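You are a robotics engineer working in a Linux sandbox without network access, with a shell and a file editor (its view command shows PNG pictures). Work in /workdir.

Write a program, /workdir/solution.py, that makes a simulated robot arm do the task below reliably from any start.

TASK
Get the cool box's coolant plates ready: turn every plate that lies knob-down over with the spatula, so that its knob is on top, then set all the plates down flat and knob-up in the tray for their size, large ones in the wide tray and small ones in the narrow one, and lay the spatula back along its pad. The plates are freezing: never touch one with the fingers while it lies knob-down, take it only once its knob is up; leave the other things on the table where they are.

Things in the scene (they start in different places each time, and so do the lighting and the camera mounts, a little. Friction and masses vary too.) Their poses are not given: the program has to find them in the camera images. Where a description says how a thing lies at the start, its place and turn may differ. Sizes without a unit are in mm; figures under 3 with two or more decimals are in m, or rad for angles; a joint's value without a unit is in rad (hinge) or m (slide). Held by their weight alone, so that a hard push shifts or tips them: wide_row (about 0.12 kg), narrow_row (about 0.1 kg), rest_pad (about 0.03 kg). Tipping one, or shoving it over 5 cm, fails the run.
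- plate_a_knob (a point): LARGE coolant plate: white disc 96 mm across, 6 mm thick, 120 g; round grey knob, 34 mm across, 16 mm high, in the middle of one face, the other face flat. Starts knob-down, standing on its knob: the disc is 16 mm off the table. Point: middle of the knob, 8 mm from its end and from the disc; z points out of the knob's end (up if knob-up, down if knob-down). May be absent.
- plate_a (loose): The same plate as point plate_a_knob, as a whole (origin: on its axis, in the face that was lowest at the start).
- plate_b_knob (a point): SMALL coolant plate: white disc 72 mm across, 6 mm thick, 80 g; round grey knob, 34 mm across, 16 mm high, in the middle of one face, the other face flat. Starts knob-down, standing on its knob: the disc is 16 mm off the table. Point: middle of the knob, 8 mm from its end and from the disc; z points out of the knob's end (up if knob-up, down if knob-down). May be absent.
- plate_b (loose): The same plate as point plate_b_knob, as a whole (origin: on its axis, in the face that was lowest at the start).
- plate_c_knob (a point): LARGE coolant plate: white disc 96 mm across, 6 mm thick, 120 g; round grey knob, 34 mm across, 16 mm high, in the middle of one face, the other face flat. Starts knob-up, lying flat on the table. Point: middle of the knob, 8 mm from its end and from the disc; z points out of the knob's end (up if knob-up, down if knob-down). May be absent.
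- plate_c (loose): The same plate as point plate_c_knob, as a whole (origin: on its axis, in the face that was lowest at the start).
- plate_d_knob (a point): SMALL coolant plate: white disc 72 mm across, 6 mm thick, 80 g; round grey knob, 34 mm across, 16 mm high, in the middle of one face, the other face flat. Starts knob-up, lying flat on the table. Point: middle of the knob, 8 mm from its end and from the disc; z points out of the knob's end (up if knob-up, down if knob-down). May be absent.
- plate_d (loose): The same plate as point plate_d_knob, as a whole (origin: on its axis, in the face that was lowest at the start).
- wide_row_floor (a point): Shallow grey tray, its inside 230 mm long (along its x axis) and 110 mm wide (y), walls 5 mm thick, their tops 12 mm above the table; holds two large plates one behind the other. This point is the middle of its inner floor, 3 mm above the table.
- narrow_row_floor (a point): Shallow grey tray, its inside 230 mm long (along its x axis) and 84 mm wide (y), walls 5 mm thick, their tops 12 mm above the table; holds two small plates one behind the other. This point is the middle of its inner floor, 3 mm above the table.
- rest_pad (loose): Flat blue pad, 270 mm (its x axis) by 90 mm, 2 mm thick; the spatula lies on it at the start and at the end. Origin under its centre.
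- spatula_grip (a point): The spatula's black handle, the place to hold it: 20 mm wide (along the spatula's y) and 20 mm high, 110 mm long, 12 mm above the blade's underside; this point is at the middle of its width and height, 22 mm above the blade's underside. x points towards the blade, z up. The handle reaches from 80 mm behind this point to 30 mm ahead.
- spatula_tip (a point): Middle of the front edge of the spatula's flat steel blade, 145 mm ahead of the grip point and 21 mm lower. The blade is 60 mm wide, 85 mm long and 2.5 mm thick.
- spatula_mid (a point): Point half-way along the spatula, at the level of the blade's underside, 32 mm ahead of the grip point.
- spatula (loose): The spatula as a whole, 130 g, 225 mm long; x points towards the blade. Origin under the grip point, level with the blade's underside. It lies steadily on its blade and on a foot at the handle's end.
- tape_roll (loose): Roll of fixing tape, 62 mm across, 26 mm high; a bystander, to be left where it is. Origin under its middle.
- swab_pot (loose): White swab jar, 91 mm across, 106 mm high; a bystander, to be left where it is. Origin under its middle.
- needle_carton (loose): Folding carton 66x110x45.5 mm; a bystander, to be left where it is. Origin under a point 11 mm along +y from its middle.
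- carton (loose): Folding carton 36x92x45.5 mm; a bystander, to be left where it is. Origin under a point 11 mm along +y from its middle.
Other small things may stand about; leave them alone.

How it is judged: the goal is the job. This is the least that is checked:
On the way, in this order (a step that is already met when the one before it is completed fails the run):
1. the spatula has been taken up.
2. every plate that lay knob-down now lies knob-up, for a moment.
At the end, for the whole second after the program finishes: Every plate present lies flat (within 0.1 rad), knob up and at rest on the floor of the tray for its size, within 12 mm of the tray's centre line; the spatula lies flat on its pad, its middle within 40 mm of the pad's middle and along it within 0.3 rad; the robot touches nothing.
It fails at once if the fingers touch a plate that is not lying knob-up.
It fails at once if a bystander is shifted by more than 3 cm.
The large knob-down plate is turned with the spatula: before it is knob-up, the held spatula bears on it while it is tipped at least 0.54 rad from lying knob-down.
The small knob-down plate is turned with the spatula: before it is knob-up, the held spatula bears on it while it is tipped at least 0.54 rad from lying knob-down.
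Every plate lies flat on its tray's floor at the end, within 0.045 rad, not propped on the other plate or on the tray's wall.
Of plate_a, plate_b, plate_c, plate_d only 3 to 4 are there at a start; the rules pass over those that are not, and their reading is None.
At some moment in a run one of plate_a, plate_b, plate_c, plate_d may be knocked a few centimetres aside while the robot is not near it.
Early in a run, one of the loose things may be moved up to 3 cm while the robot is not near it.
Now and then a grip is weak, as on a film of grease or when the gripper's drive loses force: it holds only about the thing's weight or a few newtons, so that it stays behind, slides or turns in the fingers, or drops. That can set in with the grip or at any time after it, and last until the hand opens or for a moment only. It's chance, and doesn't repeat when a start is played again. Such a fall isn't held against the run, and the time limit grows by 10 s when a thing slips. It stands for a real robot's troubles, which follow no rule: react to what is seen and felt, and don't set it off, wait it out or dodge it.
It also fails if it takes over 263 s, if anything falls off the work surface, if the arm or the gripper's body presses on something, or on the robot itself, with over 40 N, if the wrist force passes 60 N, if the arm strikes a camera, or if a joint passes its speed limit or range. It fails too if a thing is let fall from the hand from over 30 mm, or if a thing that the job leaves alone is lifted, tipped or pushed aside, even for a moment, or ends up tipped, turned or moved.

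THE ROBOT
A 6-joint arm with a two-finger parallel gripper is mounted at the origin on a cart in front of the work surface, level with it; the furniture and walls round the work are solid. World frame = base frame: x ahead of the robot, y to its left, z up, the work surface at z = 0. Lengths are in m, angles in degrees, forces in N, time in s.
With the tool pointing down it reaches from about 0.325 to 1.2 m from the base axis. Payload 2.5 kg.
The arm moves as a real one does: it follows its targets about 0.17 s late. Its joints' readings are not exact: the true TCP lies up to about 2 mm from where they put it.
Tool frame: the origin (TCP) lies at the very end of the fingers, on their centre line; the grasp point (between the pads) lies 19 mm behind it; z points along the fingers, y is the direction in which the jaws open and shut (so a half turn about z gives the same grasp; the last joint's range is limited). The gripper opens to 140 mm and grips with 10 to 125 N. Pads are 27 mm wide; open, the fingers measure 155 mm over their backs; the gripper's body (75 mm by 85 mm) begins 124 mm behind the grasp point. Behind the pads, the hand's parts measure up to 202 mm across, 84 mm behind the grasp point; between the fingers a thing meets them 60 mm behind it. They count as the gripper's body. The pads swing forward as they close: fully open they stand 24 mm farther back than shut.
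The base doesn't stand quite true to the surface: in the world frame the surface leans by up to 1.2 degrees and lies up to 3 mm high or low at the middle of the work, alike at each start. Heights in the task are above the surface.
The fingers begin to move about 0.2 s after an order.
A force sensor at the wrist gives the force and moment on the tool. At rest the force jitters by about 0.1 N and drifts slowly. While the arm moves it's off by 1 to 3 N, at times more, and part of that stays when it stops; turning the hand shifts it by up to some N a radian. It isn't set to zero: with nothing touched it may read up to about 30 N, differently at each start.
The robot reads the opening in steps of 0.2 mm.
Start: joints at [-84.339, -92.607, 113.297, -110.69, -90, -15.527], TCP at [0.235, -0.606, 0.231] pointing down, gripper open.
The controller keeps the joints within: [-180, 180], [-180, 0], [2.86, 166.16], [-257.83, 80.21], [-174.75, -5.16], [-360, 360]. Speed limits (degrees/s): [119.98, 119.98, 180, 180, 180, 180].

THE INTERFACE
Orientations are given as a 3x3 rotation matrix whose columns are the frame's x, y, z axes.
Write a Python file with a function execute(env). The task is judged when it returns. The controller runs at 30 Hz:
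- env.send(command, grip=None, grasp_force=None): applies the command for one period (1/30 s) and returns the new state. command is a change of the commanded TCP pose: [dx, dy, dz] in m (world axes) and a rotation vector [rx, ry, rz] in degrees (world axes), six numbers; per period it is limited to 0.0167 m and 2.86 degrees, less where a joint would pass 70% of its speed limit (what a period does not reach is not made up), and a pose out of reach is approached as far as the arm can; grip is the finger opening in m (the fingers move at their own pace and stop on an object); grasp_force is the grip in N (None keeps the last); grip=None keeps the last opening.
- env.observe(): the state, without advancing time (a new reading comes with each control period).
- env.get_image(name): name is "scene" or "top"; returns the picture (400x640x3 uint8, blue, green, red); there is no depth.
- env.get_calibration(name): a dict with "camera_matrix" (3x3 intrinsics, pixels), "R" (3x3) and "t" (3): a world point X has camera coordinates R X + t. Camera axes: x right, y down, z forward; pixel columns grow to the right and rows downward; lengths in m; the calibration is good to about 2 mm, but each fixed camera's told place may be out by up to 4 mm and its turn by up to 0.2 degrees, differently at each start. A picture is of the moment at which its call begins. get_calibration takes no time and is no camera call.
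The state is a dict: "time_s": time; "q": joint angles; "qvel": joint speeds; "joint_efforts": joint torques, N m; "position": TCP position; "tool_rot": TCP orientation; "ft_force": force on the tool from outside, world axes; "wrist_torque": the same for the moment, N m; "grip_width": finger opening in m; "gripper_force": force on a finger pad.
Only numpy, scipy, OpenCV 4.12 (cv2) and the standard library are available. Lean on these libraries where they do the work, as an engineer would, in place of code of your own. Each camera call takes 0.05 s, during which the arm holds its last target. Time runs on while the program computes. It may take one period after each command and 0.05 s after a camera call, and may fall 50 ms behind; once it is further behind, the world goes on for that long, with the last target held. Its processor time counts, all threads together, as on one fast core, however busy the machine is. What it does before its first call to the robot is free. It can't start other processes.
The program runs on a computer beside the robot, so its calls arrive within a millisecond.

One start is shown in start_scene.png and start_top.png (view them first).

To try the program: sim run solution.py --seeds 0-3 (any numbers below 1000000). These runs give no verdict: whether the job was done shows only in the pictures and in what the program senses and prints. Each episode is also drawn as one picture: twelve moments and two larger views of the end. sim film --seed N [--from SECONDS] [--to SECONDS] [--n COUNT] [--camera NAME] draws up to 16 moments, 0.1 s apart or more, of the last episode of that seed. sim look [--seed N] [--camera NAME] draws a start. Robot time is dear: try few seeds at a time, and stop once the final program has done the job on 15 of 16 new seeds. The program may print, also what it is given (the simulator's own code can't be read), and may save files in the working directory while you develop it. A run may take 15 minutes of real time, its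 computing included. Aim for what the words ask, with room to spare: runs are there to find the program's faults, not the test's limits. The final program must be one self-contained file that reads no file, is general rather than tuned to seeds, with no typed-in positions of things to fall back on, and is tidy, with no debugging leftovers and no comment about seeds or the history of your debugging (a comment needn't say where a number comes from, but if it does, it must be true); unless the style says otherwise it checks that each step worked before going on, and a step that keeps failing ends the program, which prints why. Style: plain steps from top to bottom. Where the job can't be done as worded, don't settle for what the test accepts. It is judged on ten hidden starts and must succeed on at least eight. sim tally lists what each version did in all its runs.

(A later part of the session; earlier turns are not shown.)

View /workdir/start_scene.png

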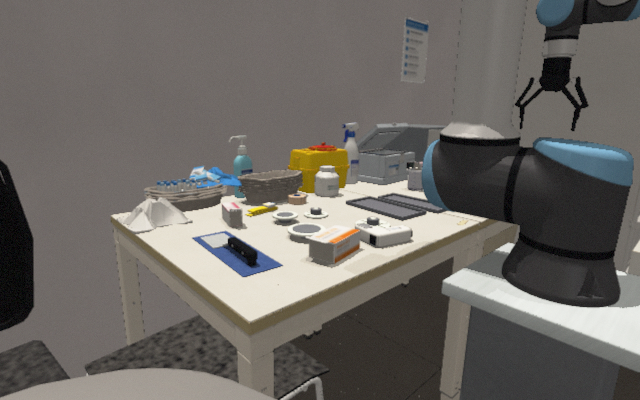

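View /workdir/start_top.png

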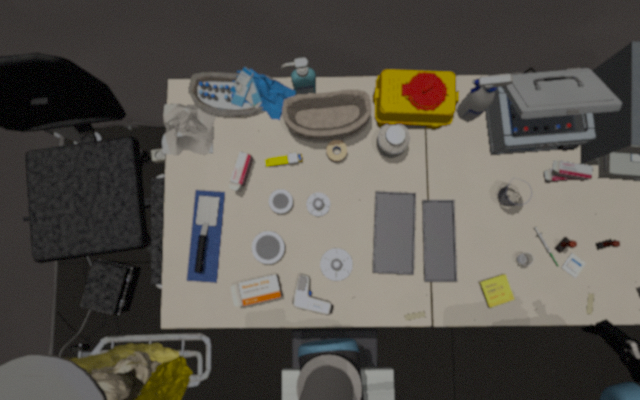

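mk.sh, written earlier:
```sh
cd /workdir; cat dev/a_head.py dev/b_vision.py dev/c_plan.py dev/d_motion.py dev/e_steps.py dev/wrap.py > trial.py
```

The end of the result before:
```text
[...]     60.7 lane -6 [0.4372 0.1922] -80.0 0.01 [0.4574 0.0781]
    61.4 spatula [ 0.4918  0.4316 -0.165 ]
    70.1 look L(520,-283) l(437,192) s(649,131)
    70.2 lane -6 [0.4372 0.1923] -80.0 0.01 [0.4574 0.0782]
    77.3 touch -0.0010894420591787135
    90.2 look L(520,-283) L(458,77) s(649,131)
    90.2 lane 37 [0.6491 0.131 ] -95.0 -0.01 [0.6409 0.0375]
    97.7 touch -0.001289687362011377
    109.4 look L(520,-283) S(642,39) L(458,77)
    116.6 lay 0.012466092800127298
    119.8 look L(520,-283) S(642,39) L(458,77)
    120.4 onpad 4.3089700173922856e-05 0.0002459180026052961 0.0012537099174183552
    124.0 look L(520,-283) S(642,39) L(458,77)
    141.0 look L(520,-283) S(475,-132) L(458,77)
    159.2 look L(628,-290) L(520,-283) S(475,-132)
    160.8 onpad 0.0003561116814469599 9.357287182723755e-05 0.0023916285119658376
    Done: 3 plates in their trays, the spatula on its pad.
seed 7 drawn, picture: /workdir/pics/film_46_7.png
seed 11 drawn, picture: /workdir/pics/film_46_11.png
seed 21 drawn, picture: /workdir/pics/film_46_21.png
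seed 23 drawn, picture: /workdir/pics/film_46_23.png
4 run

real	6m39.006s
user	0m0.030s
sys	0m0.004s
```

```bash
cd /workdir; cat > dev/r1.py <<'E'
exec(open('dev/r.py').read())
s=pickle.load(open('dev/r1817005870.pkl','rb'))['s']
for a,b in((29,35.5),(42,47.5)): print(s[(s[:,0]>a)&(s[:,0]<b)][::5,[0,1,2,3,4,5,6,7,8,9,10,11]])
V=views(1817005870); pad=find_pad(V[0][1])
big=lambda v:cv2.resize(np.clip(np.exp(v.image[170:340,200:420,:3])*1.3,0,255).astype('u1'),None,fx=3,fy=3,interpolation=cv2.INTER_CUBIC)
a=np.hstack([plan(V[5][1],clutter(V[5][1],find_plates(V[5][1]),pad)),plan(V[5][1]),plan(V[6][1])])
b=np.hstack([big(V[4][1]),big(V[8][1]),np.clip(128+5*(big(V[4][1]).astype(int)-big(V[8][1])),0,255).astype('u1')])
cv2.imwrite('dev/o.png',np.vstack([a,b[:,:a.shape[1]]]))
E
python3 dev/r1.py;  sim film --seed 11 --from 30 --to 36 --n 4
```

View /workdir/dev/o.png

```text
[[29.033  0.431 -0.092  0.123 -5.546  5.381 -5.662  0.871 -0.045  0.034  0.016 87.914]
 [29.2    0.431 -0.092  0.12  -5.436  5.316 -5.795  0.891 -0.051  0.029  0.016 87.913]
 [29.367  0.431 -0.092  0.115 -5.347  5.603 -6.104  0.9   -0.045  0.03   0.016 87.913]
 [29.533  0.431 -0.092  0.11  -5.523  5.006 -5.66   0.895 -0.04   0.032  0.016 87.914]
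 [29.7    0.43  -0.092  0.105 -5.472  5.087 -6.131  0.905 -0.044  0.033  0.016 87.913]
 [29.867  0.43  -0.092  0.1   -5.432  5.503 -5.366  0.893 -0.052  0.032  0.016 87.913]
 [30.033  0.43  -0.092  0.095 -5.789  5.313 -5.737  0.903 -0.038  0.032  0.016 87.914]
 [30.2    0.43  -0.092  0.09  -5.99   5.153 -5.89   0.904 -0.048  0.031  0.016 87.914]
 [30.367  0.43  -0.092  0.085 -5.839  4.918 -5.724  0.902 -0.048  0.025  0.016 87.913]
 [30.533  0.43  -0.092  0.08  -5.334  5.563 -5.581  0.893 -0.044  0.033  0.016 87.914]
 [30.7    0.43  -0.092  0.076 -5.364  3.876  1.734  0.29   0.22   0.075  0.016 88.835]
 [30.867  0.43  -0.092  0.077 -5.453  5.807 -4.454  1.14  -0.1    0.019  0.016 88.104]
 [31.033  0.43  -0.092  0.077 -5.096  5.751 -4.687  1.102 -0.176  0.012  0.016 88.112]
 [31.2    0.43  -0.092  0.077 -5.127  5.72  -4.66   1.108 -0.183  0.022  0.016 88.113]
 [31.367  0.43  -0.092  0.077 -5.105  5.67  -4.765  1.113 -0.178  0.011  0.016 88.113]
 [31.533  0.43  -0.092  0.077 -5.209  5.848 -4.678  1.097 -0.185  0.02   0.016 88.113]
 [31.7    0.43  -0.092  0.077 -5.08   5.7   -4.618  1.095 -0.17   0.038  0.016 88.113]
 [31.867  0.43  -0.092  0.077 -5.454  5.19  -1.641  0.76   0.038  0.037  0.016 88.367]
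 [32.033  0.431 -0.092  0.075 -6.095  4.394  4.962  0.215  0.54   0.057  0.016 89.042]
 [32.2    0.43  -0.092  0.072 -1.489  3.933 -5.699  0.494 -1.703  0.18   0.016 88.163]
 [32.367  0.431 -0.092  0.07  -1.552  4.001 -4.171  0.512 -1.495  0.171  0.016 88.288]
 [32.533  0.431 -0.092  0.067 -1.515  4.26  -4.543  0.451 -1.541  0.172  0.016 88.295]
 [32.7    0.43  -0.092  0.067 -1.591  4.279 -4.289  0.507 -1.499  0.161  0.016 88.347]
 [32.867  0.43  -0.092  0.067 -1.57   4.305 -4.213  0.519 -1.489  0.169  0.016 88.351]
 [33.033  0.43  -0.092  0.067 -1.624  4.267 -4.167  0.515 -1.473  0.177  0.016 88.352]
 [33.2    0.43  -0.092  0.066 -1.57   4.342 -4.071  0.518 -1.473  0.168  0.016 88.351]
 [33.367  0.431 -0.092  0.067 -1.589  4.293 -4.027  0.512 -1.484  0.169  0.016 88.352]
 [33.533  0.43  -0.092  0.066 -1.598  4.323 -4.104  0.515 -1.484  0.171  0.016 88.351]
 [33.7    0.43  -0.092  0.066 -1.758  4.29  -4.228  0.511 -1.458  0.175  0.016 88.35 ]
 [33.867  0.43  -0.092  0.066 -1.6    4.176 -4.132  0.517 -1.473  0.163  0.016 88.349]
 [34.033  0.43  -0.092  0.065 -1.85   4.242 -4.073  0.543 -1.465  0.169  0.016 88.349]
 [34.2    0.43  -0.092  0.064 -1.686  4.308 -4.425  0.541 -1.458  0.157  0.016 88.349]
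 [34.367  0.43  -0.092  0.063 -1.785  4.265 -4.116  0.552 -1.462  0.167  0.016 88.348]
 [34.533  0.43  -0.092  0.062 -1.82   4.401 -4.142  0.551 -1.447  0.164  0.016 88.348]
 [34.7    0.43  -0.092  0.061 -2.032  4.522 -4.393  0.54  -1.448  0.169  0.016 88.348]
 [34.867  0.43  -0.092  0.06  -1.651  3.762 -3.625  0.299 -1.419  0.171  0.016 88.381]
 [35.033  0.43  -0.092  0.059 -1.757  4.569 -4.683  0.737 -1.459  0.163  0.016 88.302]
 [35.2    0.43  -0.092  0.06  -1.287  5.499 -7.546  1.018 -1.765  0.147  0.016 88.13 ]
 [35.367  0.43  -0.091  0.061 -1.291  5.756 -8.084  1.201 -1.717  0.117  0.016 88.095]]
[[42.033  0.431 -0.092  0.14  -5.588  5.416 -5.872  0.885 -0.047  0.039  0.016 88.236]
 [42.2    0.431 -0.092  0.136 -5.531  5.092 -6.051  0.905 -0.041  0.036  0.016 88.235]
 [42.367  0.431 -0.092  0.131 -5.547  4.995 -5.882  0.897 -0.046  0.031  0.016 88.235]
 [42.533  0.431 -0.092  0.126 -5.36   4.725 -6.188  0.897 -0.043  0.029  0.016 88.235]
 [42.7    0.431 -0.092  0.121 -5.758  5.549 -5.995  0.901 -0.043  0.027  0.016 88.235]
 [42.867  0.431 -0.092  0.116 -5.767  5.588 -5.786  0.903 -0.049  0.031  0.016 88.235]
 [43.033  0.431 -0.092  0.111 -6.202  5.246 -5.758  0.893 -0.036  0.035  0.016 88.235]
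 [43.2    0.43  -0.092  0.106 -5.759  5.145 -5.88   0.901 -0.047  0.026  0.016 88.235]
 [43.367  0.43  -0.092  0.101 -5.871  4.831 -5.614  0.901 -0.046  0.028  0.016 88.235]
 [43.533  0.43  -0.092  0.096 -5.286  5.084 -6.149  0.898 -0.049  0.026  0.016 88.235]
 [43.7    0.43  -0.092  0.091 -5.71   4.701 -5.844  0.892 -0.034  0.038  0.016 88.235]
 [43.867  0.43  -0.092  0.086 -6.173  5.16  -5.855  0.889 -0.043  0.028  0.016 88.235]
 [44.033  0.43  -0.092  0.081 -5.841  5.217 -6.304  0.895 -0.048  0.035  0.016 88.235]
 [44.2    0.43  -0.092  0.076 -5.497  4.567 -1.342  0.552  0.105  0.059  0.016 88.621]
 [44.367  0.43  -0.092  0.076 -6.003  6.842 -3.792  1.468  0.094 -0.03   0.016 88.432]
 [44.533  0.43  -0.092  0.077 -5.285  5.927 -4.413  1.177 -0.128  0.024  0.016 88.39 ]
 [44.7    0.43  -0.092  0.077 -5.322  5.968 -4.357  1.168 -0.13   0.014  0.016 88.393]
 [44.867  0.43  -0.092  0.077 -5.308  5.83  -4.387  1.162 -0.131  0.011  0.016 88.393]
 [45.033  0.43  -0.092  0.077 -5.249  5.938 -4.291  1.165 -0.139  0.006  0.016 88.393]
 [45.2    0.43  -0.092  0.077 -5.266  5.862 -4.468  1.174 -0.141  0.024  0.016 88.393]
 [45.367  0.43  -0.092  0.077 -5.485  5.639 -2.723  1.023  0.001  0.014  0.016 88.417]
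 [45.533  0.43  -0.092  0.075 -5.797  3.922  3.274  0.3    0.452  0.054  0.016 89.062]
 [45.7    0.43  -0.092  0.072 -1.158  4.728 -8.006  0.822 -1.77   0.162  0.016 88.177]
 [45.867  0.431 -0.092  0.07  -1.359  4.247 -4.397  0.503 -1.519  0.177  0.016 88.508]
 [46.033  0.431 -0.092  0.068 -1.314  4.5   -4.595  0.5   -1.56   0.166  0.016 88.508]
 [46.2    0.43  -0.092  0.067 -1.34   4.302 -4.177  0.534 -1.529  0.175  0.016 88.521]
 [46.367  0.43  -0.092  0.067 -1.537  4.21  -4.274  0.513 -1.535  0.172  0.016 88.543]
 [46.533  0.43  -0.092  0.067 -1.566  4.109 -4.25   0.503 -1.521  0.177  0.016 88.543]
 [46.7    0.43  -0.092  0.067 -1.262  4.4   -4.845  0.589 -1.629  0.169  0.016 88.554]
 [46.867  0.43  -0.091  0.07  -0.608  6.528 -9.556  1.447 -2.07   0.127  0.016 88.356]
 [47.033  0.43  -0.092  0.083 -6.011  4.916 -6.809  0.932 -0.032  0.023  0.016 88.363]
 [47.2    0.43  -0.092  0.101 -4.773  5.715 -6.323  0.886 -0.047  0.035  0.016 88.369]
 [47.367  0.431 -0.092  0.116 -5.866  4.387 -5.036  0.869 -0.05   0.033  0.016 88.374]]
picture: /workdir/pics/part_3_11.png
```

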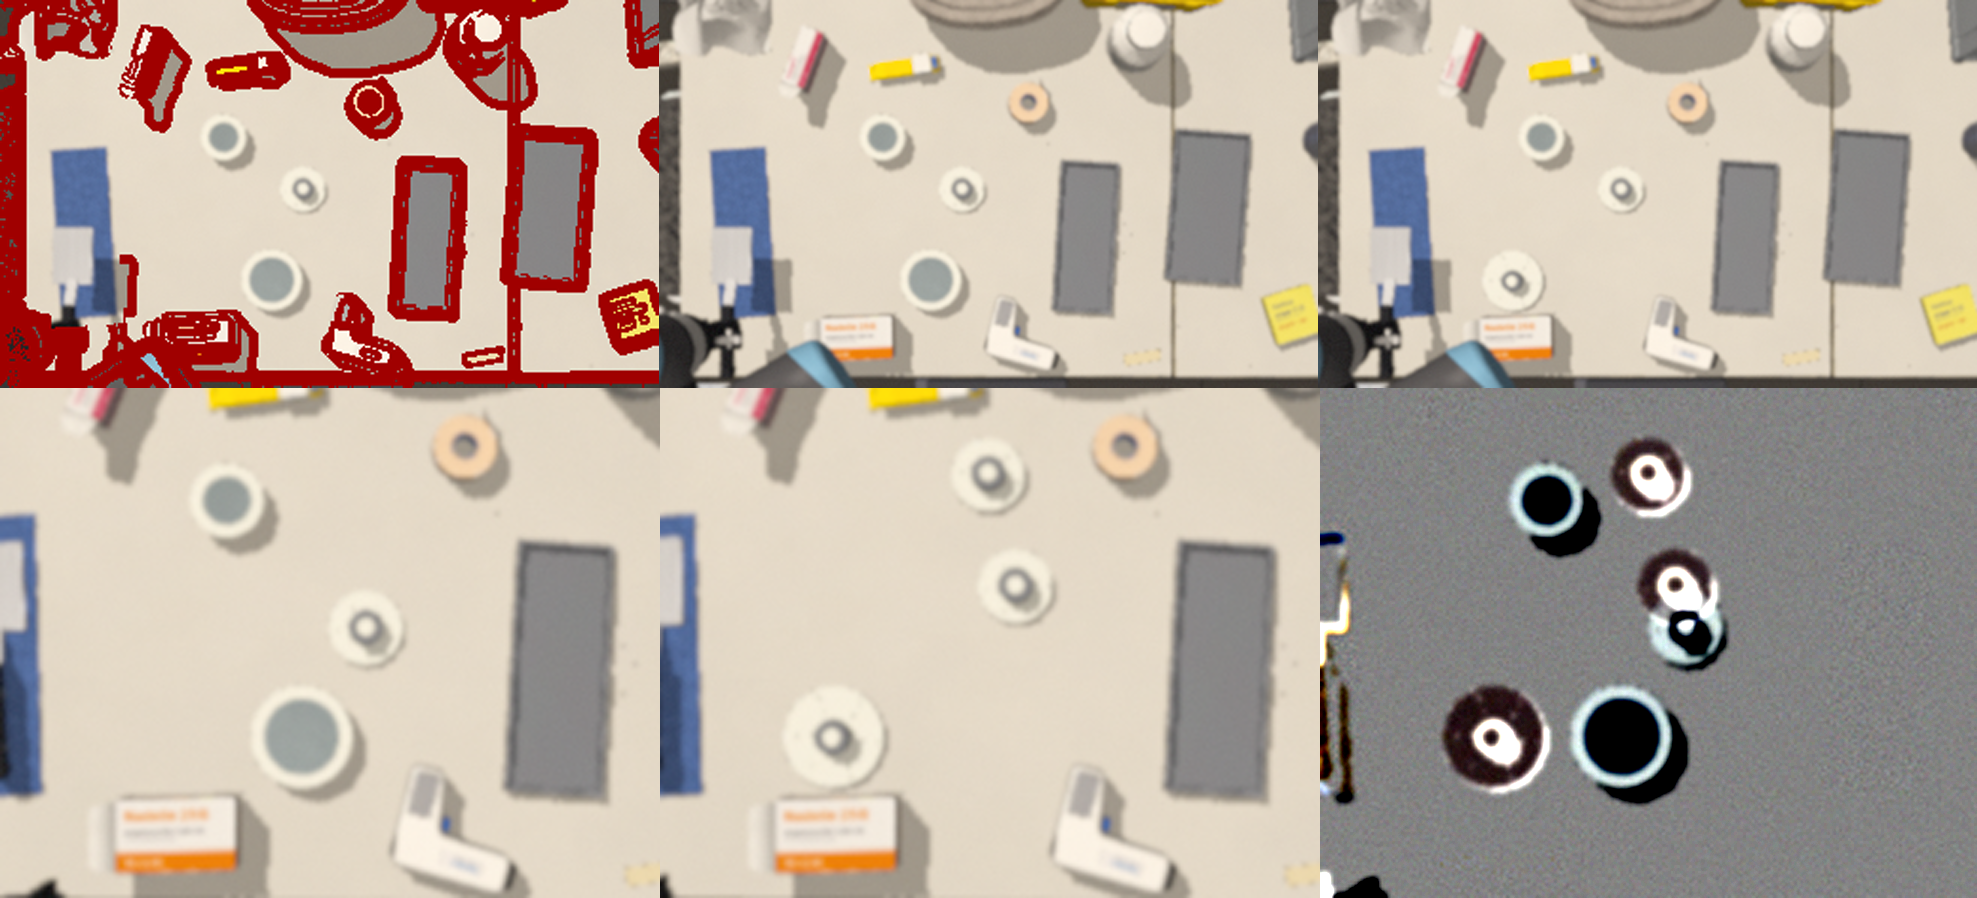

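```bash
cd /workdir; python3 - <<'E'
import pickle,numpy as np
np.set_printoptions(precision=3,suppress=True,linewidth=200)
for n,a,b in((1650764811,24.6,27),(1650764811,34.6,37.6),(2403762586,77.5,80)):
    s=pickle.load(open(f'dev/r{n}.pkl','rb'))['s']; print(s[(s[:,0]>a)&(s[:,0]<b)][::4,[0,1,2,3,6,10,11]])
E
```

```text
[[24.633  0.49   0.031  0.015 -1.152  0.064  0.   ]
 [24.767  0.49   0.031  0.014 -0.916  0.064  0.   ]
 [24.9    0.49   0.031  0.013 -1.204  0.064  0.   ]
 [25.033  0.49   0.031  0.012 -1.103  0.064  0.   ]
 [25.167  0.49   0.031  0.011 -1.187  0.064  0.   ]
 [25.3    0.49   0.031  0.011 -1.174  0.064  0.   ]
 [25.433  0.49   0.031  0.01  -1.121  0.064  0.   ]
 [25.567  0.49   0.031  0.009 -1.203  0.064  0.   ]
 [25.7    0.49   0.031  0.008 -0.976  0.064  0.   ]
 [25.833  0.49   0.031  0.008 -1.098  0.064  0.   ]
 [25.967  0.49   0.031  0.008 -1.302  0.058  0.   ]
 [26.1    0.49   0.031  0.008  4.703  0.031 39.363]
 [26.233  0.49   0.031  0.008  4.437  0.031 39.281]
 [26.367  0.49   0.031  0.008 -1.771  0.033  6.696]
 [26.5    0.49   0.031  0.011 -1.614  0.034  2.571]
 [26.633  0.49   0.031  0.021 -1.654  0.033  0.   ]
 [26.767  0.491  0.031  0.037 -1.552  0.     0.   ]
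 [26.9    0.491  0.031  0.051 -1.304  0.     0.   ]]
[[34.633  0.491  0.031  0.016 -1.237  0.064  0.   ]
 [34.767  0.491  0.031  0.015 -1.062  0.064  0.   ]
 [34.9    0.491  0.031  0.014 -1.144  0.064  0.   ]
 [35.033  0.491  0.031  0.013 -1.151  0.064  0.   ]
 [35.167  0.491  0.031  0.012 -1.107  0.064  0.   ]
 [35.3    0.491  0.031  0.011 -1.108  0.064  0.   ]
 [35.433  0.491  0.031  0.01  -1.109  0.064  0.   ]
 [35.567  0.491  0.031  0.009 -0.989  0.064  0.   ]
 [35.7    0.491  0.031  0.008 -1.337  0.064  0.   ]
 [35.833  0.491  0.031  0.008 -1.185  0.064  0.   ]
 [35.967  0.491  0.031  0.008 -1.289  0.064  0.   ]
 [36.1    0.491  0.031  0.008 -1.448  0.05   0.   ]
 [36.233  0.492  0.031  0.008  3.419  0.031 39.231]
 [36.367  0.492  0.031  0.008  0.585  0.031 39.4  ]
 [36.5    0.491  0.031  0.008 -2.209  0.033  6.005]
 [36.633  0.491  0.031  0.013 -2.578  0.033  4.851]
 [36.767  0.491  0.031  0.025 -1.913  0.019  0.   ]
 [36.9    0.492  0.031  0.04  -0.545  0.     0.   ]
 [37.033  0.492  0.031  0.051 -1.733  0.     0.   ]
 [37.167  0.492  0.031  0.063  0.012  0.     0.   ]
 [37.3    0.492  0.03   0.07  -0.88   0.     0.   ]
 [37.433  0.49   0.026  0.073 -1.171  0.     0.   ]
 [37.567  0.482  0.014  0.077 -1.332  0.     0.   ]]
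[[77.508  0.502 -0.037  0.015  1.623  0.064  0.   ]
 [77.642  0.502 -0.037  0.014  1.72   0.064  0.   ]
 [77.775  0.502 -0.037  0.013  2.016  0.064  0.   ]
 [77.908  0.502 -0.037  0.012  1.682  0.064  0.   ]
 [78.042  0.502 -0.037  0.011  1.796  0.064  0.   ]
 [78.175  0.502 -0.037  0.011  1.637  0.064  0.   ]
 [78.308  0.502 -0.037  0.01   1.78   0.064  0.   ]
 [78.442  0.502 -0.037  0.009  1.745  0.064  0.   ]
 [78.575  0.502 -0.037  0.008  1.669  0.064  0.   ]
 [78.708  0.502 -0.037  0.007  1.541  0.064  0.   ]
 [78.842  0.502 -0.037  0.007  1.715  0.064  0.   ]
 [78.975  0.502 -0.037  0.007  1.572  0.058  0.   ]
 [79.108  0.502 -0.037  0.007  9.195  0.031 39.332]
 [79.242  0.502 -0.037  0.007  8.117  0.031 39.172]
 [79.375  0.502 -0.037  0.007  0.74   0.033  6.441]
 [79.508  0.502 -0.037  0.01   1.281  0.034  3.551]
 [79.642  0.502 -0.037  0.02   0.864  0.033  0.   ]
 [79.775  0.503 -0.038  0.036  0.883  0.     0.   ]
 [79.908  0.503 -0.038  0.05   1.761  0.     0.   ]]
```

```bash
cd /workdir; python3 - <<'E'
def rep(a,b):
    global s
    assert a in s,a
    s=s.replace(a,b)
def cut(a,b,new):
    global s
    i=s.index(a);j=s.index(b,i); s=s[:i]+new+s[j:]
s=open('dev/c_plan.py').read()
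rep("def __init__(self, cells, pad, trays):","def __init__(self, cells, pad, trays, refused):")
rep('''        self.to_pad = distance_to(within(pad, PAD_LENGTH, PAD_WIDTH))
''','''        self.to_pad = distance_to(within(pad, PAD_LENGTH, PAD_WIDTH))
        # A central blade is preferred, and so is a lane in which the blade has not met something.
        self.penalty = 0.2 * np.abs(self.SIDE)
        for lane in refused:
            self.penalty += 0.006 * (np.abs(wrapped(self.HEADING - lane.heading)) < 0.1)
''')
rep('''        # Between lanes that are about as tight, prefer one that is otherwise open and central.
        return gaps.min(axis=0) + 0.1 * (gaps.mean(axis=0) - self.PLENTY) - 0.2 * np.abs(self.SIDE)''','''        return gaps.min(axis=0) + 0.1 * (gaps.mean(axis=0) - self.PLENTY) - self.penalty''')
rep("other.size + 0.004,","other.size + 0.002,")
open('dev/c_plan.py','w').write(s)

s=open('dev/d_motion.py').read()
rep("def travel(self, pose, speed=0.22):","def travel(self, pose):")
rep("        self.move(pose, speed=speed)\n        self.wait(0.4)","        self.move(pose, speed=0.20 if self.holding else 0.27)\n        self.wait(0.4)")
rep("def move(self, *poses, speed=0.22)","def move(self, *poses, speed=0.1)")
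rep("TIP_X * np.sin(self.pose[4])","TIP_X * max(np.sin(self.pose[4]), 0)")
rep("    def send(self",'''    @property
    def grip_is_weak(self):
        return self.holding and self.state["gripper_force"] < 0.3 * self.grip_force

    def send(self''')
open('dev/d_motion.py','w').write(s)

s=open('dev/e_steps.py').read()
rep('''        self.camera_error = np.zeros(2)    # where a plate is seen, less where the hand put it
''','''        self.camera_error = np.zeros(2)    # where a plate is seen, less where the hand put it
        self.refused = []                  # lanes in which the blade met something
''')
rep('''    def knob_down(self):''','''    def compare(self, place, heading):
        """Correct the camera's error along a heading from a plate that the jaws left at a place."""
        for plate in self.plates:
            if plate.knob_up and distance(plate.xy, place) < 0.014:
                self.camera_error += unit(heading) * np.dot(plate.xy - place, unit(heading))
        LOG("error", self.camera_error)

    def knob_up_and_free(self):
        """The plates that the fingers can take without coming near a knob-down one."""
        fingers = box(-0.040, 0.040, 0.028, 0, 0).points
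        return [plate for plate in self.plates if plate.knob_up and gap_to_plates(
            placed(fingers, np.append(plate.xy, self.trays[plate.size][2])), self.knob_down()) > 0.012]

    def knob_down(self):''')
rep("Lanes(cells, self.pad, self.trays)","Lanes(cells, self.pad, self.trays, self.refused)")
cut("    FIRM, LOOSE","\n    def __init__","")
rep("        self.hold_x = 0.0\n","        self.hold_x = 0.0    # where along the handle it is held\n        self.sag = 0.0       # how much lower than it should the tip may hang\n")
rep("        return np.array([*(tip_xy + ahead * unit(heading)), tip_z + up, heading, pitch])","        xy = tip_xy - self.scene.camera_error + ahead * unit(heading)\n        return np.array([*xy, tip_z + up, heading, pitch])")
rep("arm.grasp(0.020, self.FIRM)\n        arm.move(arm.at_height(CARRY + self.HOLD_Z), speed=0.1)","arm.grasp(0.020, force=90)\n        self.sag = 0.0")
cut("    def lower(","    def is_on_pad",'''    def turn_over(self, lane):
        """Slide the tip under the disc, lift that side, and follow it over until it topples."""
        arm, plate = self.arm, lane.plate
        start = -plate.size - STAND_OFF

        def tip_at(ahead, z):
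            xy = plate.xy + turned((ahead, lane.side), lane.heading)
            return self.hand_pose(xy, z, lane.heading, PITCH)

        def lower_tip(z, speed, force):
            """The height at which the tip should have been when it touched, or None."""
            touch = arm.feel_down(tip_at(start, z)[2], speed, force)
            if touch is None:
                return None
            height = touch - tip_at(start, 0)[2]
            LOG("touch", height)
            if height > 0.005:
                self.sag = height
                self.scene.refused.append(lane)
                raise Mishap("the blade met something early, or droops in the fingers")
            return height

        # Find the table with the tip, which also shows that the grip is sound.
        arm.travel(tip_at(start, CARRY))
        lower_tip(0.007, speed=0.03, force=2.2)
        table = lower_tip(-0.006, speed=0.006, force=1.2)
        if table is None:
            raise Mishap("the tip did not find the table")

        # Push the knob a little, then draw back to a known distance from it.
        low = table + 0.0025
        arm.move(tip_at(start, low))
        arm.move(tip_at(NUDGE - KNOB_R, low), speed=0.05)
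        arm.wait(0.2)
        arm.move(tip_at(NUDGE - LIFT_R[plate.size], low), speed=0.05)

        # Lift along the arc, and go on a little in case the plate has slid.
        arc = lifting_arc(plate.size) + (NUDGE, table - 0.002)
        arm.move(*(tip_at(*spot) for spot in arc), tip_at(*arc[-1] + (0.012, 0)), speed=0.06)
        arm.wait(0.5)

        # Back where it came down, check that the tip does not droop before carrying it off.
        arm.move(tip_at(start, arc[-1, 1] + 0.005), speed=0.12)
        lower_tip(0.010, speed=0.035, force=2.2)

    def lay_down(self):
        arm, pad = self.arm, self.scene.pad

        def room(y):
            outline = box(TAIL_X - MID_X, TIP_X - MID_X, BLADE_WIDTH, 0, 0).points + (0, y)
            return min(gap_to_plates(placed(outline, pad), self.scene.plates), 0.012)

        tip = placed([TIP_X - MID_X, max((0.0, 0.012, -0.012), key=room)], pad)
        arm.rise(self.sag)
        arm.travel(self.hand_pose(tip, CARRY + self.sag, pad[2]))
        resting = PAD_H + self.HOLD_Z
        for _ in range(3):
            touch = (arm.feel_down(resting + 0.020, speed=0.03, force=2.2)
                     or arm.feel_down(resting - 0.003, speed=0.008))
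            LOG("lay", touch)
            if touch is None or touch < resting + 0.015:
                break
            # The tip droops and has landed first: lean the hand back to level the spatula.
            arm.move(arm.pose - (0, 0, 0, 0, np.arcsin(min((touch - resting) / TIP_X, 0.6))))
        arm.set_fingers(self.OPENING, 20)

''')
cut("def carry_to_tray","    arm.travel(hand(place",'''def knob_pose(scene, plate, xy, z):
    """The hand's pose for a plate at xy, with the jaws closing along the plate's tray.

    So they do not shift the plate across the tray, and the camera's error, alike at both ends
    of a carry, cancels in the direction in which the fit is tight.
    """
    return np.array([*(xy - scene.camera_error), z, scene.trays[plate.size][2] - np.pi / 2, 0])


def grasp_knob(arm, scene, plate):
    """Grasp a knob-up plate; returns the hand's height above what the plate lies on."""
    in_a_tray = any(over_tray(plate, tray, size) for size, tray in scene.trays.items())
    floor = TRAY_FLOOR if in_a_tray else 0
    arm.opening = 0.064
    arm.travel(knob_pose(scene, plate, plate.xy, CARRY + KNOB_HOLD))
    arm.move(arm.at_height(floor + PLATE_H + 0.003))
    touch = arm.feel_down(floor + KNOB_HOLD)
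    if touch is not None:
        LOG("picktouch", touch)
        if touch > floor + 0.013:
            raise Mishap("a finger came down on the knob")
        arm.move(arm.at_height(touch + 0.004))
    arm.grasp(2 * KNOB_R, force=40)
    return arm.pose[2] - floor


def carry_to_tray(arm, scene, plate, place):
    """Take a plate by its knob and set it down on the tray's floor."""
    resting = grasp_knob(arm, scene, plate) + TRAY_FLOOR
''')
rep("    arm.travel(hand(place, CARRY + KNOB_HOLD), speed=0.18)","    arm.travel(knob_pose(scene, plate, place, CARRY + KNOB_HOLD))")
rep("        arm.move(hand(place + turned((0, across), tray[2]), resting + 0.014), speed=0.08)","        xy = place + turned((0, across), scene.trays[plate.size][2])\n        arm.move(knob_pose(scene, plate, xy, resting + 0.014), speed=0.08)")
cut("def stow_plates","def return_spatula",'''def stow_plates(arm, scene):
    """Put the knob-up plates in their trays, looking after each at how they all lie."""
    doubtful = None    # where the last mishap was: a plate there is set down again
    scene.look(ASIDE_RIGHT)
    for _ in range(10):
        scene.trays = find_trays(scene.view)
        LOG("trays", [local(p.xy, scene.trays[p.size]) for p in scene.plates if p.xy[1] < -0.08])
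        waiting = [plate for plate in scene.knob_up_and_free()
                   if not is_stowed(plate, scene.trays[plate.size])
                   or doubtful is not None and distance(plate.xy, doubtful) < 0.03]
        if not waiting:
            return
        plate = min(waiting, key=lambda plate: min(distance(plate.xy, tray[:2])
                                                   for tray in scene.trays.values()))
        tray = scene.trays[plate.size]
        place, doubtful = free_place(plate, scene.plates, tray), None
        try:
            carry_to_tray(arm, scene, plate, place)
        except Mishap as mishap:
            print(f"Carrying a {SIZE_NAME[plate.size]} plate: {mishap}.")
            doubtful = arm.pose[:2]
        scene.look(ASIDE_RIGHT)
        if doubtful is None:
            scene.compare(place, tray[2])
    raise Failed("the plates will not stay in their trays")


def look_closer(arm, scene):
    """For a tight turn: measure the camera's error by centring a knob between the jaws, and
    tell the arm's shadow from real things by looking from both sides."""
    for plate in scene.knob_up_and_free()[:1]:
        try:
            grasp_knob(arm, scene, plate)
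            arm.set_fingers(0.056, 20)
            scene.look(ASIDE_RIGHT)
            scene.compare(plate.xy, scene.trays[plate.size][2])
        except Mishap as mishap:
            print(f"Centring a knob: {mishap}.")
    scene.look(ASIDE_RIGHT)
    scene.note_outlines(0.007)


def turn_plates(arm, scene, spatula):
    """Turn every knob-down plate over, looking after each turn at whether it worked."""
    looked_closer = regrip = False
    expected = np.inf    # how many plates should still be knob-down
    for _ in range(14):
        try:
            if regrip and arm.holding:
                spatula.lay_down()
            regrip = False
            scene.look(ASIDE_WITH_SPATULA if arm.holding else ASIDE_LEFT)
            if not scene.knob_down():
                return
            if len(scene.knob_down()) > expected:
                raise Mishap("the plate did not go over")
            if arm.grip_is_weak:
                raise Mishap("the grip has gone weak")

            lane = scene.best_lane()
            tight = lane.room < (VERY_TIGHT if arm.holding else TIGHT)
            if tight and not looked_closer:
                return_spatula(arm, scene, spatula)
                look_closer(arm, scene)
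                looked_closer = True
            elif lane.room < VERY_TIGHT and scene.room_once_stowed() > lane.room + 0.003:
                print("No safe room to turn a plate: the knob-up ones go to their trays first.")
                return_spatula(arm, scene, spatula)
                stow_plates(arm, scene)
            elif lane.room < TOO_TIGHT:
                raise Failed("there is no room to turn a plate without touching something else")
            elif not arm.holding:
                spatula.take()
            else:
                expected = len(scene.knob_down()) - 1
                spatula.turn_over(lane)
        except Mishap as mishap:
            print(f"Using the spatula: {mishap}.")
            regrip, expected = True, np.inf
    raise Failed("the plates will not turn over")


''')
rep("TIGHT, TOO_TIGHT, WORTHWHILE = 0.008, -0.015, 0.003","TIGHT, VERY_TIGHT, TOO_TIGHT = 0.009, 0.004, -0.015")
rep("def gap_to_plates",'''XXdef gap_to_plates''')
rep('''        return lane


XX''','''        return lane

    def room_once_stowed(self):
        free = self.knob_up_and_free()
        return self.best_lane([plate for plate in self.plates
                               if not any(plate is other for other in free)]).room


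''')
rep('''            if arm.holding:
                spatula.lay_down()
            scene.look(ASIDE_LEFT)
            if spatula.is_on_pad():''','''            if arm.holding:
                spatula.lay_down()
            scene.look(ASIDE_LEFT)
            if spatula.is_on_pad():''')
open('dev/e_steps.py','w').write(s)
s=open('dev/d_motion.py').read()
rep("def rise(self):","def rise(self, extra=0.0):"); rep("clear = CARRY + 0.008 +","clear = CARRY + 0.008 + extra +")
open('dev/d_motion.py','w').write(s)
s=open('dev/wrap.py').read()
rep("_R['v'].append((t,a[0].__dict__))","_R['v'].append((t,{**a[0].__dict__,'image':a[0].image.astype('f2')}))")
rep("'v':_R['v']}","'v':_R['v'][:24]}")
open('dev/wrap.py','w').write(s)
s=open('dev/r.py').read()
rep("v.__dict__=d;","v.__dict__=d; v.image=v.image.astype('f4');")
open('dev/r.py','w').write(s)
E
sh dev/mk.sh; python3 -m pyflakes trial.py 2>&1 | head; time sim run trial.py --seeds 7,11,26,33 > dev/out.txt;  grep -v -e 'trays \[' -e ' place 0.000' dev/out.txt
```

```text
seed 7: ran (180.92 s, 13.25 s of it while the program computed)
  peaks (forces smoothed over 0.04 s; joint_speed as a share of its limit): {'wrist_N': 18.63, 'joint_speed': 0.58}
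  printed:
    id 1811288938
    4.0 look S(441,50) L(584,45) l(682,183) s(481,158)
    7.1 look S(441,50) L(584,45) l(682,183) s(481,158)
    7.2 lane 2 [0.6817 0.1826] -85.0 -0.01 [0.6918 0.0672]
    8.2 look S(441,50) L(584,45) l(682,182) s(481,158)
    8.9 onpad 0.00030994077766868745 0.0014207918365314084 0.10351134026104791
    18.7 look S(443,50) L(584,45) l(682,182) s(481,158)
    18.7 error [0.0016 0.0001]
    19.7 look S(443,50) L(584,45) l(682,183) s(481,158)
    22.8 look S(443,50) L(584,45) l(682,183) s(481,158)
    22.9 lane 2 [0.6816 0.1826] -85.0 -0.01 [0.6917 0.0671]
    23.0 lane 2 [0.6816 0.1826] -85.0 -0.01 [0.6917 0.0671]
    23.6 spatula [0.4678 0.4409 0.0133]
    31.9 look S(443,50) L(584,45) l(682,183) s(447,141)
    32.0 lane -17 [0.6818 0.1825] -85.0 -0.01 [0.6919 0.0671]
    32.1 lane 3 [0.6818 0.1825] -85.0 -0.01 [0.6919 0.0671]
    No safe room to turn a plate: the knob-up ones go to their trays first.
    38.6 lay 0.012474099096374189
    41.5 look S(443,50) L(584,45) l(682,182) s(447,141)
    42.2 onpad 0.0001137002445854979 0.0004117537201286469 0.017881815783210797
    45.3 look S(443,50) L(584,45) l(682,183) s(447,141)
    61.2 look L(469,-117) S(443,50) l(682,183) s(447,141)
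    61.2 error [0.0016 0.0001]
    78.2 look S(496,-356) L(469,-117) l(682,183) s(447,141)
    78.2 error [0.0024 0.0001]
    82.2 look S(496,-356) L(469,-117) l(682,182) s(447,141)
    82.2 lane 2 [0.6818 0.1825] -85.0 -0.01 [0.6919 0.0671]
    82.3 lane 2 [0.6818 0.1825] -85.0 -0.01 [0.6919 0.0671]
    83.0 spatula [ 0.4683  0.4423 -0.0859]
    91.2 look S(496,-356) L(469,-117) l(682,183) s(447,141)
    91.3 lane 2 [0.6817 0.1826] -85.0 -0.01 [0.6918 0.0672]
    91.3 lane 2 [0.6817 0.1826] -85.0 -0.01 [0.6918 0.0672]
    98.3 touch 0.000128221374962309
    111.7 look S(496,-356) L(469,-117) L(692,69) s(447,141)
    111.7 lane 6 [0.4466 0.1407] -90.0 0.01 [0.4466 0.0469]
    118.8 touch 0.00011328661845370208
    130.8 look S(496,-356) L(469,-117) L(692,69) S(447,47)
    137.3 lay 0.012489892459862614
    140.2 look S(496,-356) L(469,-117) L(692,69) S(447,47)
    140.9 onpad 0.00019545235031078942 0.00024082842595602163 0.008212554045642584
    144.0 look S(496,-356) L(469,-117) L(692,69) S(447,47)
    161.3 look S(496,-357) S(598,-351) L(469,-117) L(692,69)
    161.3 error [0.0028 0.0001]
    178.1 look S(496,-356) S(598,-351) L(469,-117) L(576,-121)
    178.1 error [0.0013 0.0002]
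    179.6 onpad 0.0003838579450811829 0.00015022284051807955 0.015558575290950394
    Done: 4 plates in their trays, the spatula on its pad.
seed 11: ran (139.97 s, 9.52 s of it while the program computed)
  peaks (forces smoothed over 0.04 s; joint_speed as a share of its limit): {'wrist_N': 17.58, 'joint_speed': 0.58}
  printed:
    id 1788849072
    4.1 look S(522,50) l(419,110) s(642,185)
    7.2 look S(522,50) l(419,110) s(642,185)
    7.3 lane -2 [0.4189 0.11  ] 90.0 -0.01 [0.4189 0.2259]
    8.3 look S(522,50) l(419,110) s(642,185)
    9.0 onpad 0.005815592025989854 0.0051601155816639105 0.04097479084255129
    19.1 look S(516,51) l(419,110) s(642,185)
    19.1 error [-0.006   0.0004]
    20.1 look S(516,51) l(419,110) s(642,185)
    23.2 look S(556,61) l(419,110) s(642,186)
    23.2 lane -2 [0.4188 0.11  ] 90.0 -0.01 [0.4188 0.2259]
    23.3 lane -3 [0.4188 0.11  ] 90.0 -0.01 [0.4188 0.2259]
    24.0 spatula [0.4557 0.4013 0.1108]
    32.1 look S(556,61) l(419,110) s(642,185)
    32.2 lane -2 [0.4188 0.11  ] 90.0 -0.01 [0.4188 0.2259]
    32.3 lane -3 [0.4188 0.11  ] 90.0 -0.01 [0.4188 0.2259]
    40.0 touch -0.00010317521026526749
    54.3 look S(556,61) L(417,225) s(642,185)
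    54.3 lane 11 [0.6423 0.1853] -75.0 -0.01 [0.6666 0.0946]
    61.1 touch -0.00032301869247439163
    72.8 look S(556,61) L(417,225) S(670,93)
    79.3 lay 0.012437548750645476
    82.2 look S(556,61) L(417,225) S(670,93)
    82.8 onpad 0.0002114269207114775 0.002312723637774319 -0.0038533648745624483
    86.0 look S(556,61) L(417,225) S(670,93)
    102.0 look S(431,-133) L(417,225) S(670,93)
    102.0 error [-0.0064  0.0004]
    118.9 look S(430,-133) S(533,-139) L(417,225)
    118.9 error [-0.0062  0.0004]
    137.1 look L(478,-324) S(431,-133) S(533,-139)
    137.1 error [-0.0065  0.0004]
    138.7 onpad 0.0009202231063401508 0.002099380623098555 0.0027840941638661576
    Done: 3 plates in their trays, the spatula on its pad.
seed 26: ran (163.55 s, 12.43 s of it while the program computed)
  peaks (forces smoothed over 0.04 s; joint_speed as a share of its limit): {'wrist_N': 19.18, 'joint_speed': 0.58}
  printed:
    id 1712840938
    4.0 look S(629,3) L(469,36) l(450,200) s(676,104)
    7.1 look S(629,3) L(469,36) l(450,200) s(676,104)
    7.2 lane -4 [0.4498 0.1995] 90.0 -0.01 [0.4498 0.3154]
    8.2 look S(629,3) L(469,36) l(450,199) s(676,104)
    8.9 onpad 0.0009743920817436195 0.005190443151688657 0.009631420800397805
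    19.2 look S(625,4) L(469,36) l(450,200) s(676,104)
    19.2 error [-0.0039  0.0002]
    20.2 look S(625,4) L(469,36) l(450,200) s(676,104)
    23.3 look S(625,4) L(469,36) l(450,200) s(676,104)
    23.4 lane -4 [0.45   0.1996] 125.00000000000001 0.0 [0.3835 0.2945]
    23.5 lane 5 [0.45   0.1996] -70.0 0.0 [0.4896 0.0907]
    No safe room to turn a plate: the knob-up ones go to their trays first.
    24.5 look S(625,4) L(469,36) l(450,199) s(676,104)
    25.2 onpad 0.0010918756069709051 0.005057405795969293 0.007160128797440102
    28.3 look S(625,3) L(469,36) l(450,200) s(676,104)
    44.3 look S(474,-143) L(469,36) l(450,199) s(676,104)
    44.3 error [-0.0039  0.0002]
    61.3 look L(493,-357) S(474,-143) l(410,174) s(676,104)
    61.3 error [-0.004   0.0002]
    65.3 look L(493,-357) S(474,-143) l(410,174) s(676,104)
    65.3 lane 4 [0.4102 0.1741] -75.0 0.0 [0.4402 0.0622]
    66.0 spatula [0.445  0.4045 0.1927]
    74.1 look L(493,-357) S(474,-143) l(410,174) s(676,104)
    74.2 lane 4 [0.4103 0.1738] -75.0 0.0 [0.4403 0.0619]
    81.0 touch -0.000719686581452203
    94.2 look L(493,-357) S(474,-143) L(441,65) s(676,104)
    94.3 lane 5 [0.6757 0.1039] -100.0 -0.01 [0.6594 0.0115]
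    101.7 touch -0.0009263430781676074
    113.8 look L(493,-357) S(474,-143) S(656,17) L(441,65)
    120.3 lay 0.012425182031356431
    123.0 look L(493,-357) S(474,-143) S(656,17) L(441,65)
    123.7 onpad 0.0001325149515462602 0.0027072955036129553 -0.005710251756553042
    126.8 look L(493,-357) S(474,-143) S(656,17) L(441,65)
    143.2 look L(493,-357) S(474,-143) S(577,-147) L(441,65)
    143.2 error [-0.004   0.0002]
    160.7 look L(601,-353) L(493,-357) S(474,-142) S(577,-147)
    160.7 error [-0.0042  0.0002]
    162.2 onpad 0.00029656647269280965 0.002417639308681287 0.011725962922904287
    Done: 4 plates in their trays, the spatula on its pad.
seed 33: ran (165.82 s, 12.47 s of it while the program computed)
  peaks (forces smoothed over 0.04 s; joint_speed as a share of its limit): {'wrist_N': 18.42, 'joint_speed': 0.58}
  printed:
    id 1846392473
    4.1 look L(638,7) S(496,-16) l(653,167) s(481,163)
    7.2 look L(638,7) S(496,-16) l(653,167) s(481,163)
    7.3 lane -20 [0.6532 0.1669] 115.0 0.0 [0.6042 0.2719]
    8.3 look L(638,8) S(496,-16) l(653,167) s(481,163)
    9.0 onpad 0.00336177448770289 0.005763925382725354 0.0672169938912659
    19.3 look L(637,7) S(496,-16) l(653,167) s(481,163)
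    19.3 error [-0.0004  0.    ]
    20.3 look L(637,7) S(496,-16) l(653,167) s(481,163)
    23.4 look L(637,7) S(496,-16) l(653,167) s(481,163)
    23.5 lane -20 [0.6532 0.1669] 115.0 0.0 [0.6042 0.2719]
    23.6 lane 15 [0.6532 0.1669] -95.0 -0.01 [0.6431 0.0515]
    No safe room to turn a plate: the knob-up ones go to their trays first.
    24.6 look L(637,7) S(496,-16) l(653,167) s(481,163)
    25.3 onpad 0.0030914317701228977 0.0058210675351851185 0.059595313326430865
    28.4 look L(637,8) S(496,-16) l(653,167) s(481,163)
    45.0 look L(637,7) S(519,-359) l(653,167) s(481,163)
    45.0 error [-0.0002  0.    ]
    61.2 look L(463,-153) S(519,-359) l(611,187) s(481,163)
    61.2 error [-0.0006  0.    ]
    65.1 look L(463,-153) S(518,-359) l(610,187) s(481,163)
    65.2 lane 40 [0.6104 0.1867] -100.0 0.0 [0.5903 0.0726]
    65.9 spatula [ 0.5033  0.3372 -0.0964]
    74.5 look L(463,-153) S(519,-359) l(610,187) s(481,163)
    74.5 lane 40 [0.6103 0.1869] -100.0 0.0 [0.5902 0.0728]
    81.9 touch -0.00046919489744701864
    95.6 look L(463,-153) S(519,-359) L(591,74) s(481,163)
    95.7 lane 40 [0.4808 0.1627] -100.0 0.0 [0.4645 0.0702]
    103.0 touch -0.0005964750001188693
    115.2 look S(463,74) L(463,-153) S(519,-359) L(591,74)
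    122.0 lay 0.012520122390598878
    125.0 look S(463,74) L(463,-153) S(519,-359) L(591,74)
    125.7 onpad 0.00016533257791316523 0.0013582615618513423 -0.001823051171323531
    128.8 look S(463,73) L(463,-153) S(519,-359) L(591,74)
    146.5 look S(621,-359) L(463,-153) S(519,-359) L(591,74)
    146.5 error [-0.0002  0.    ]
    163.0 look L(571,-158) S(621,-359) L(463,-153) S(519,-359)
    163.0 error [-0.0005  0.    ]
    164.5 onpad 0.00032339318604790175 0.0018819362516344247 -0.004828282702811215
    Done: 4 plates in their trays, the spatula on its pad.
seed 7 drawn, picture: /workdir/pics/film_50_7.png
seed 11 drawn, picture: /workdir/pics/film_50_11.png
seed 26 drawn, picture: /workdir/pics/film_50_26.png
seed 33 drawn, picture: /workdir/pics/film_50_33.png
4 run

real	4m51.398s
user	0m0.024s
sys	0m0.005s
```

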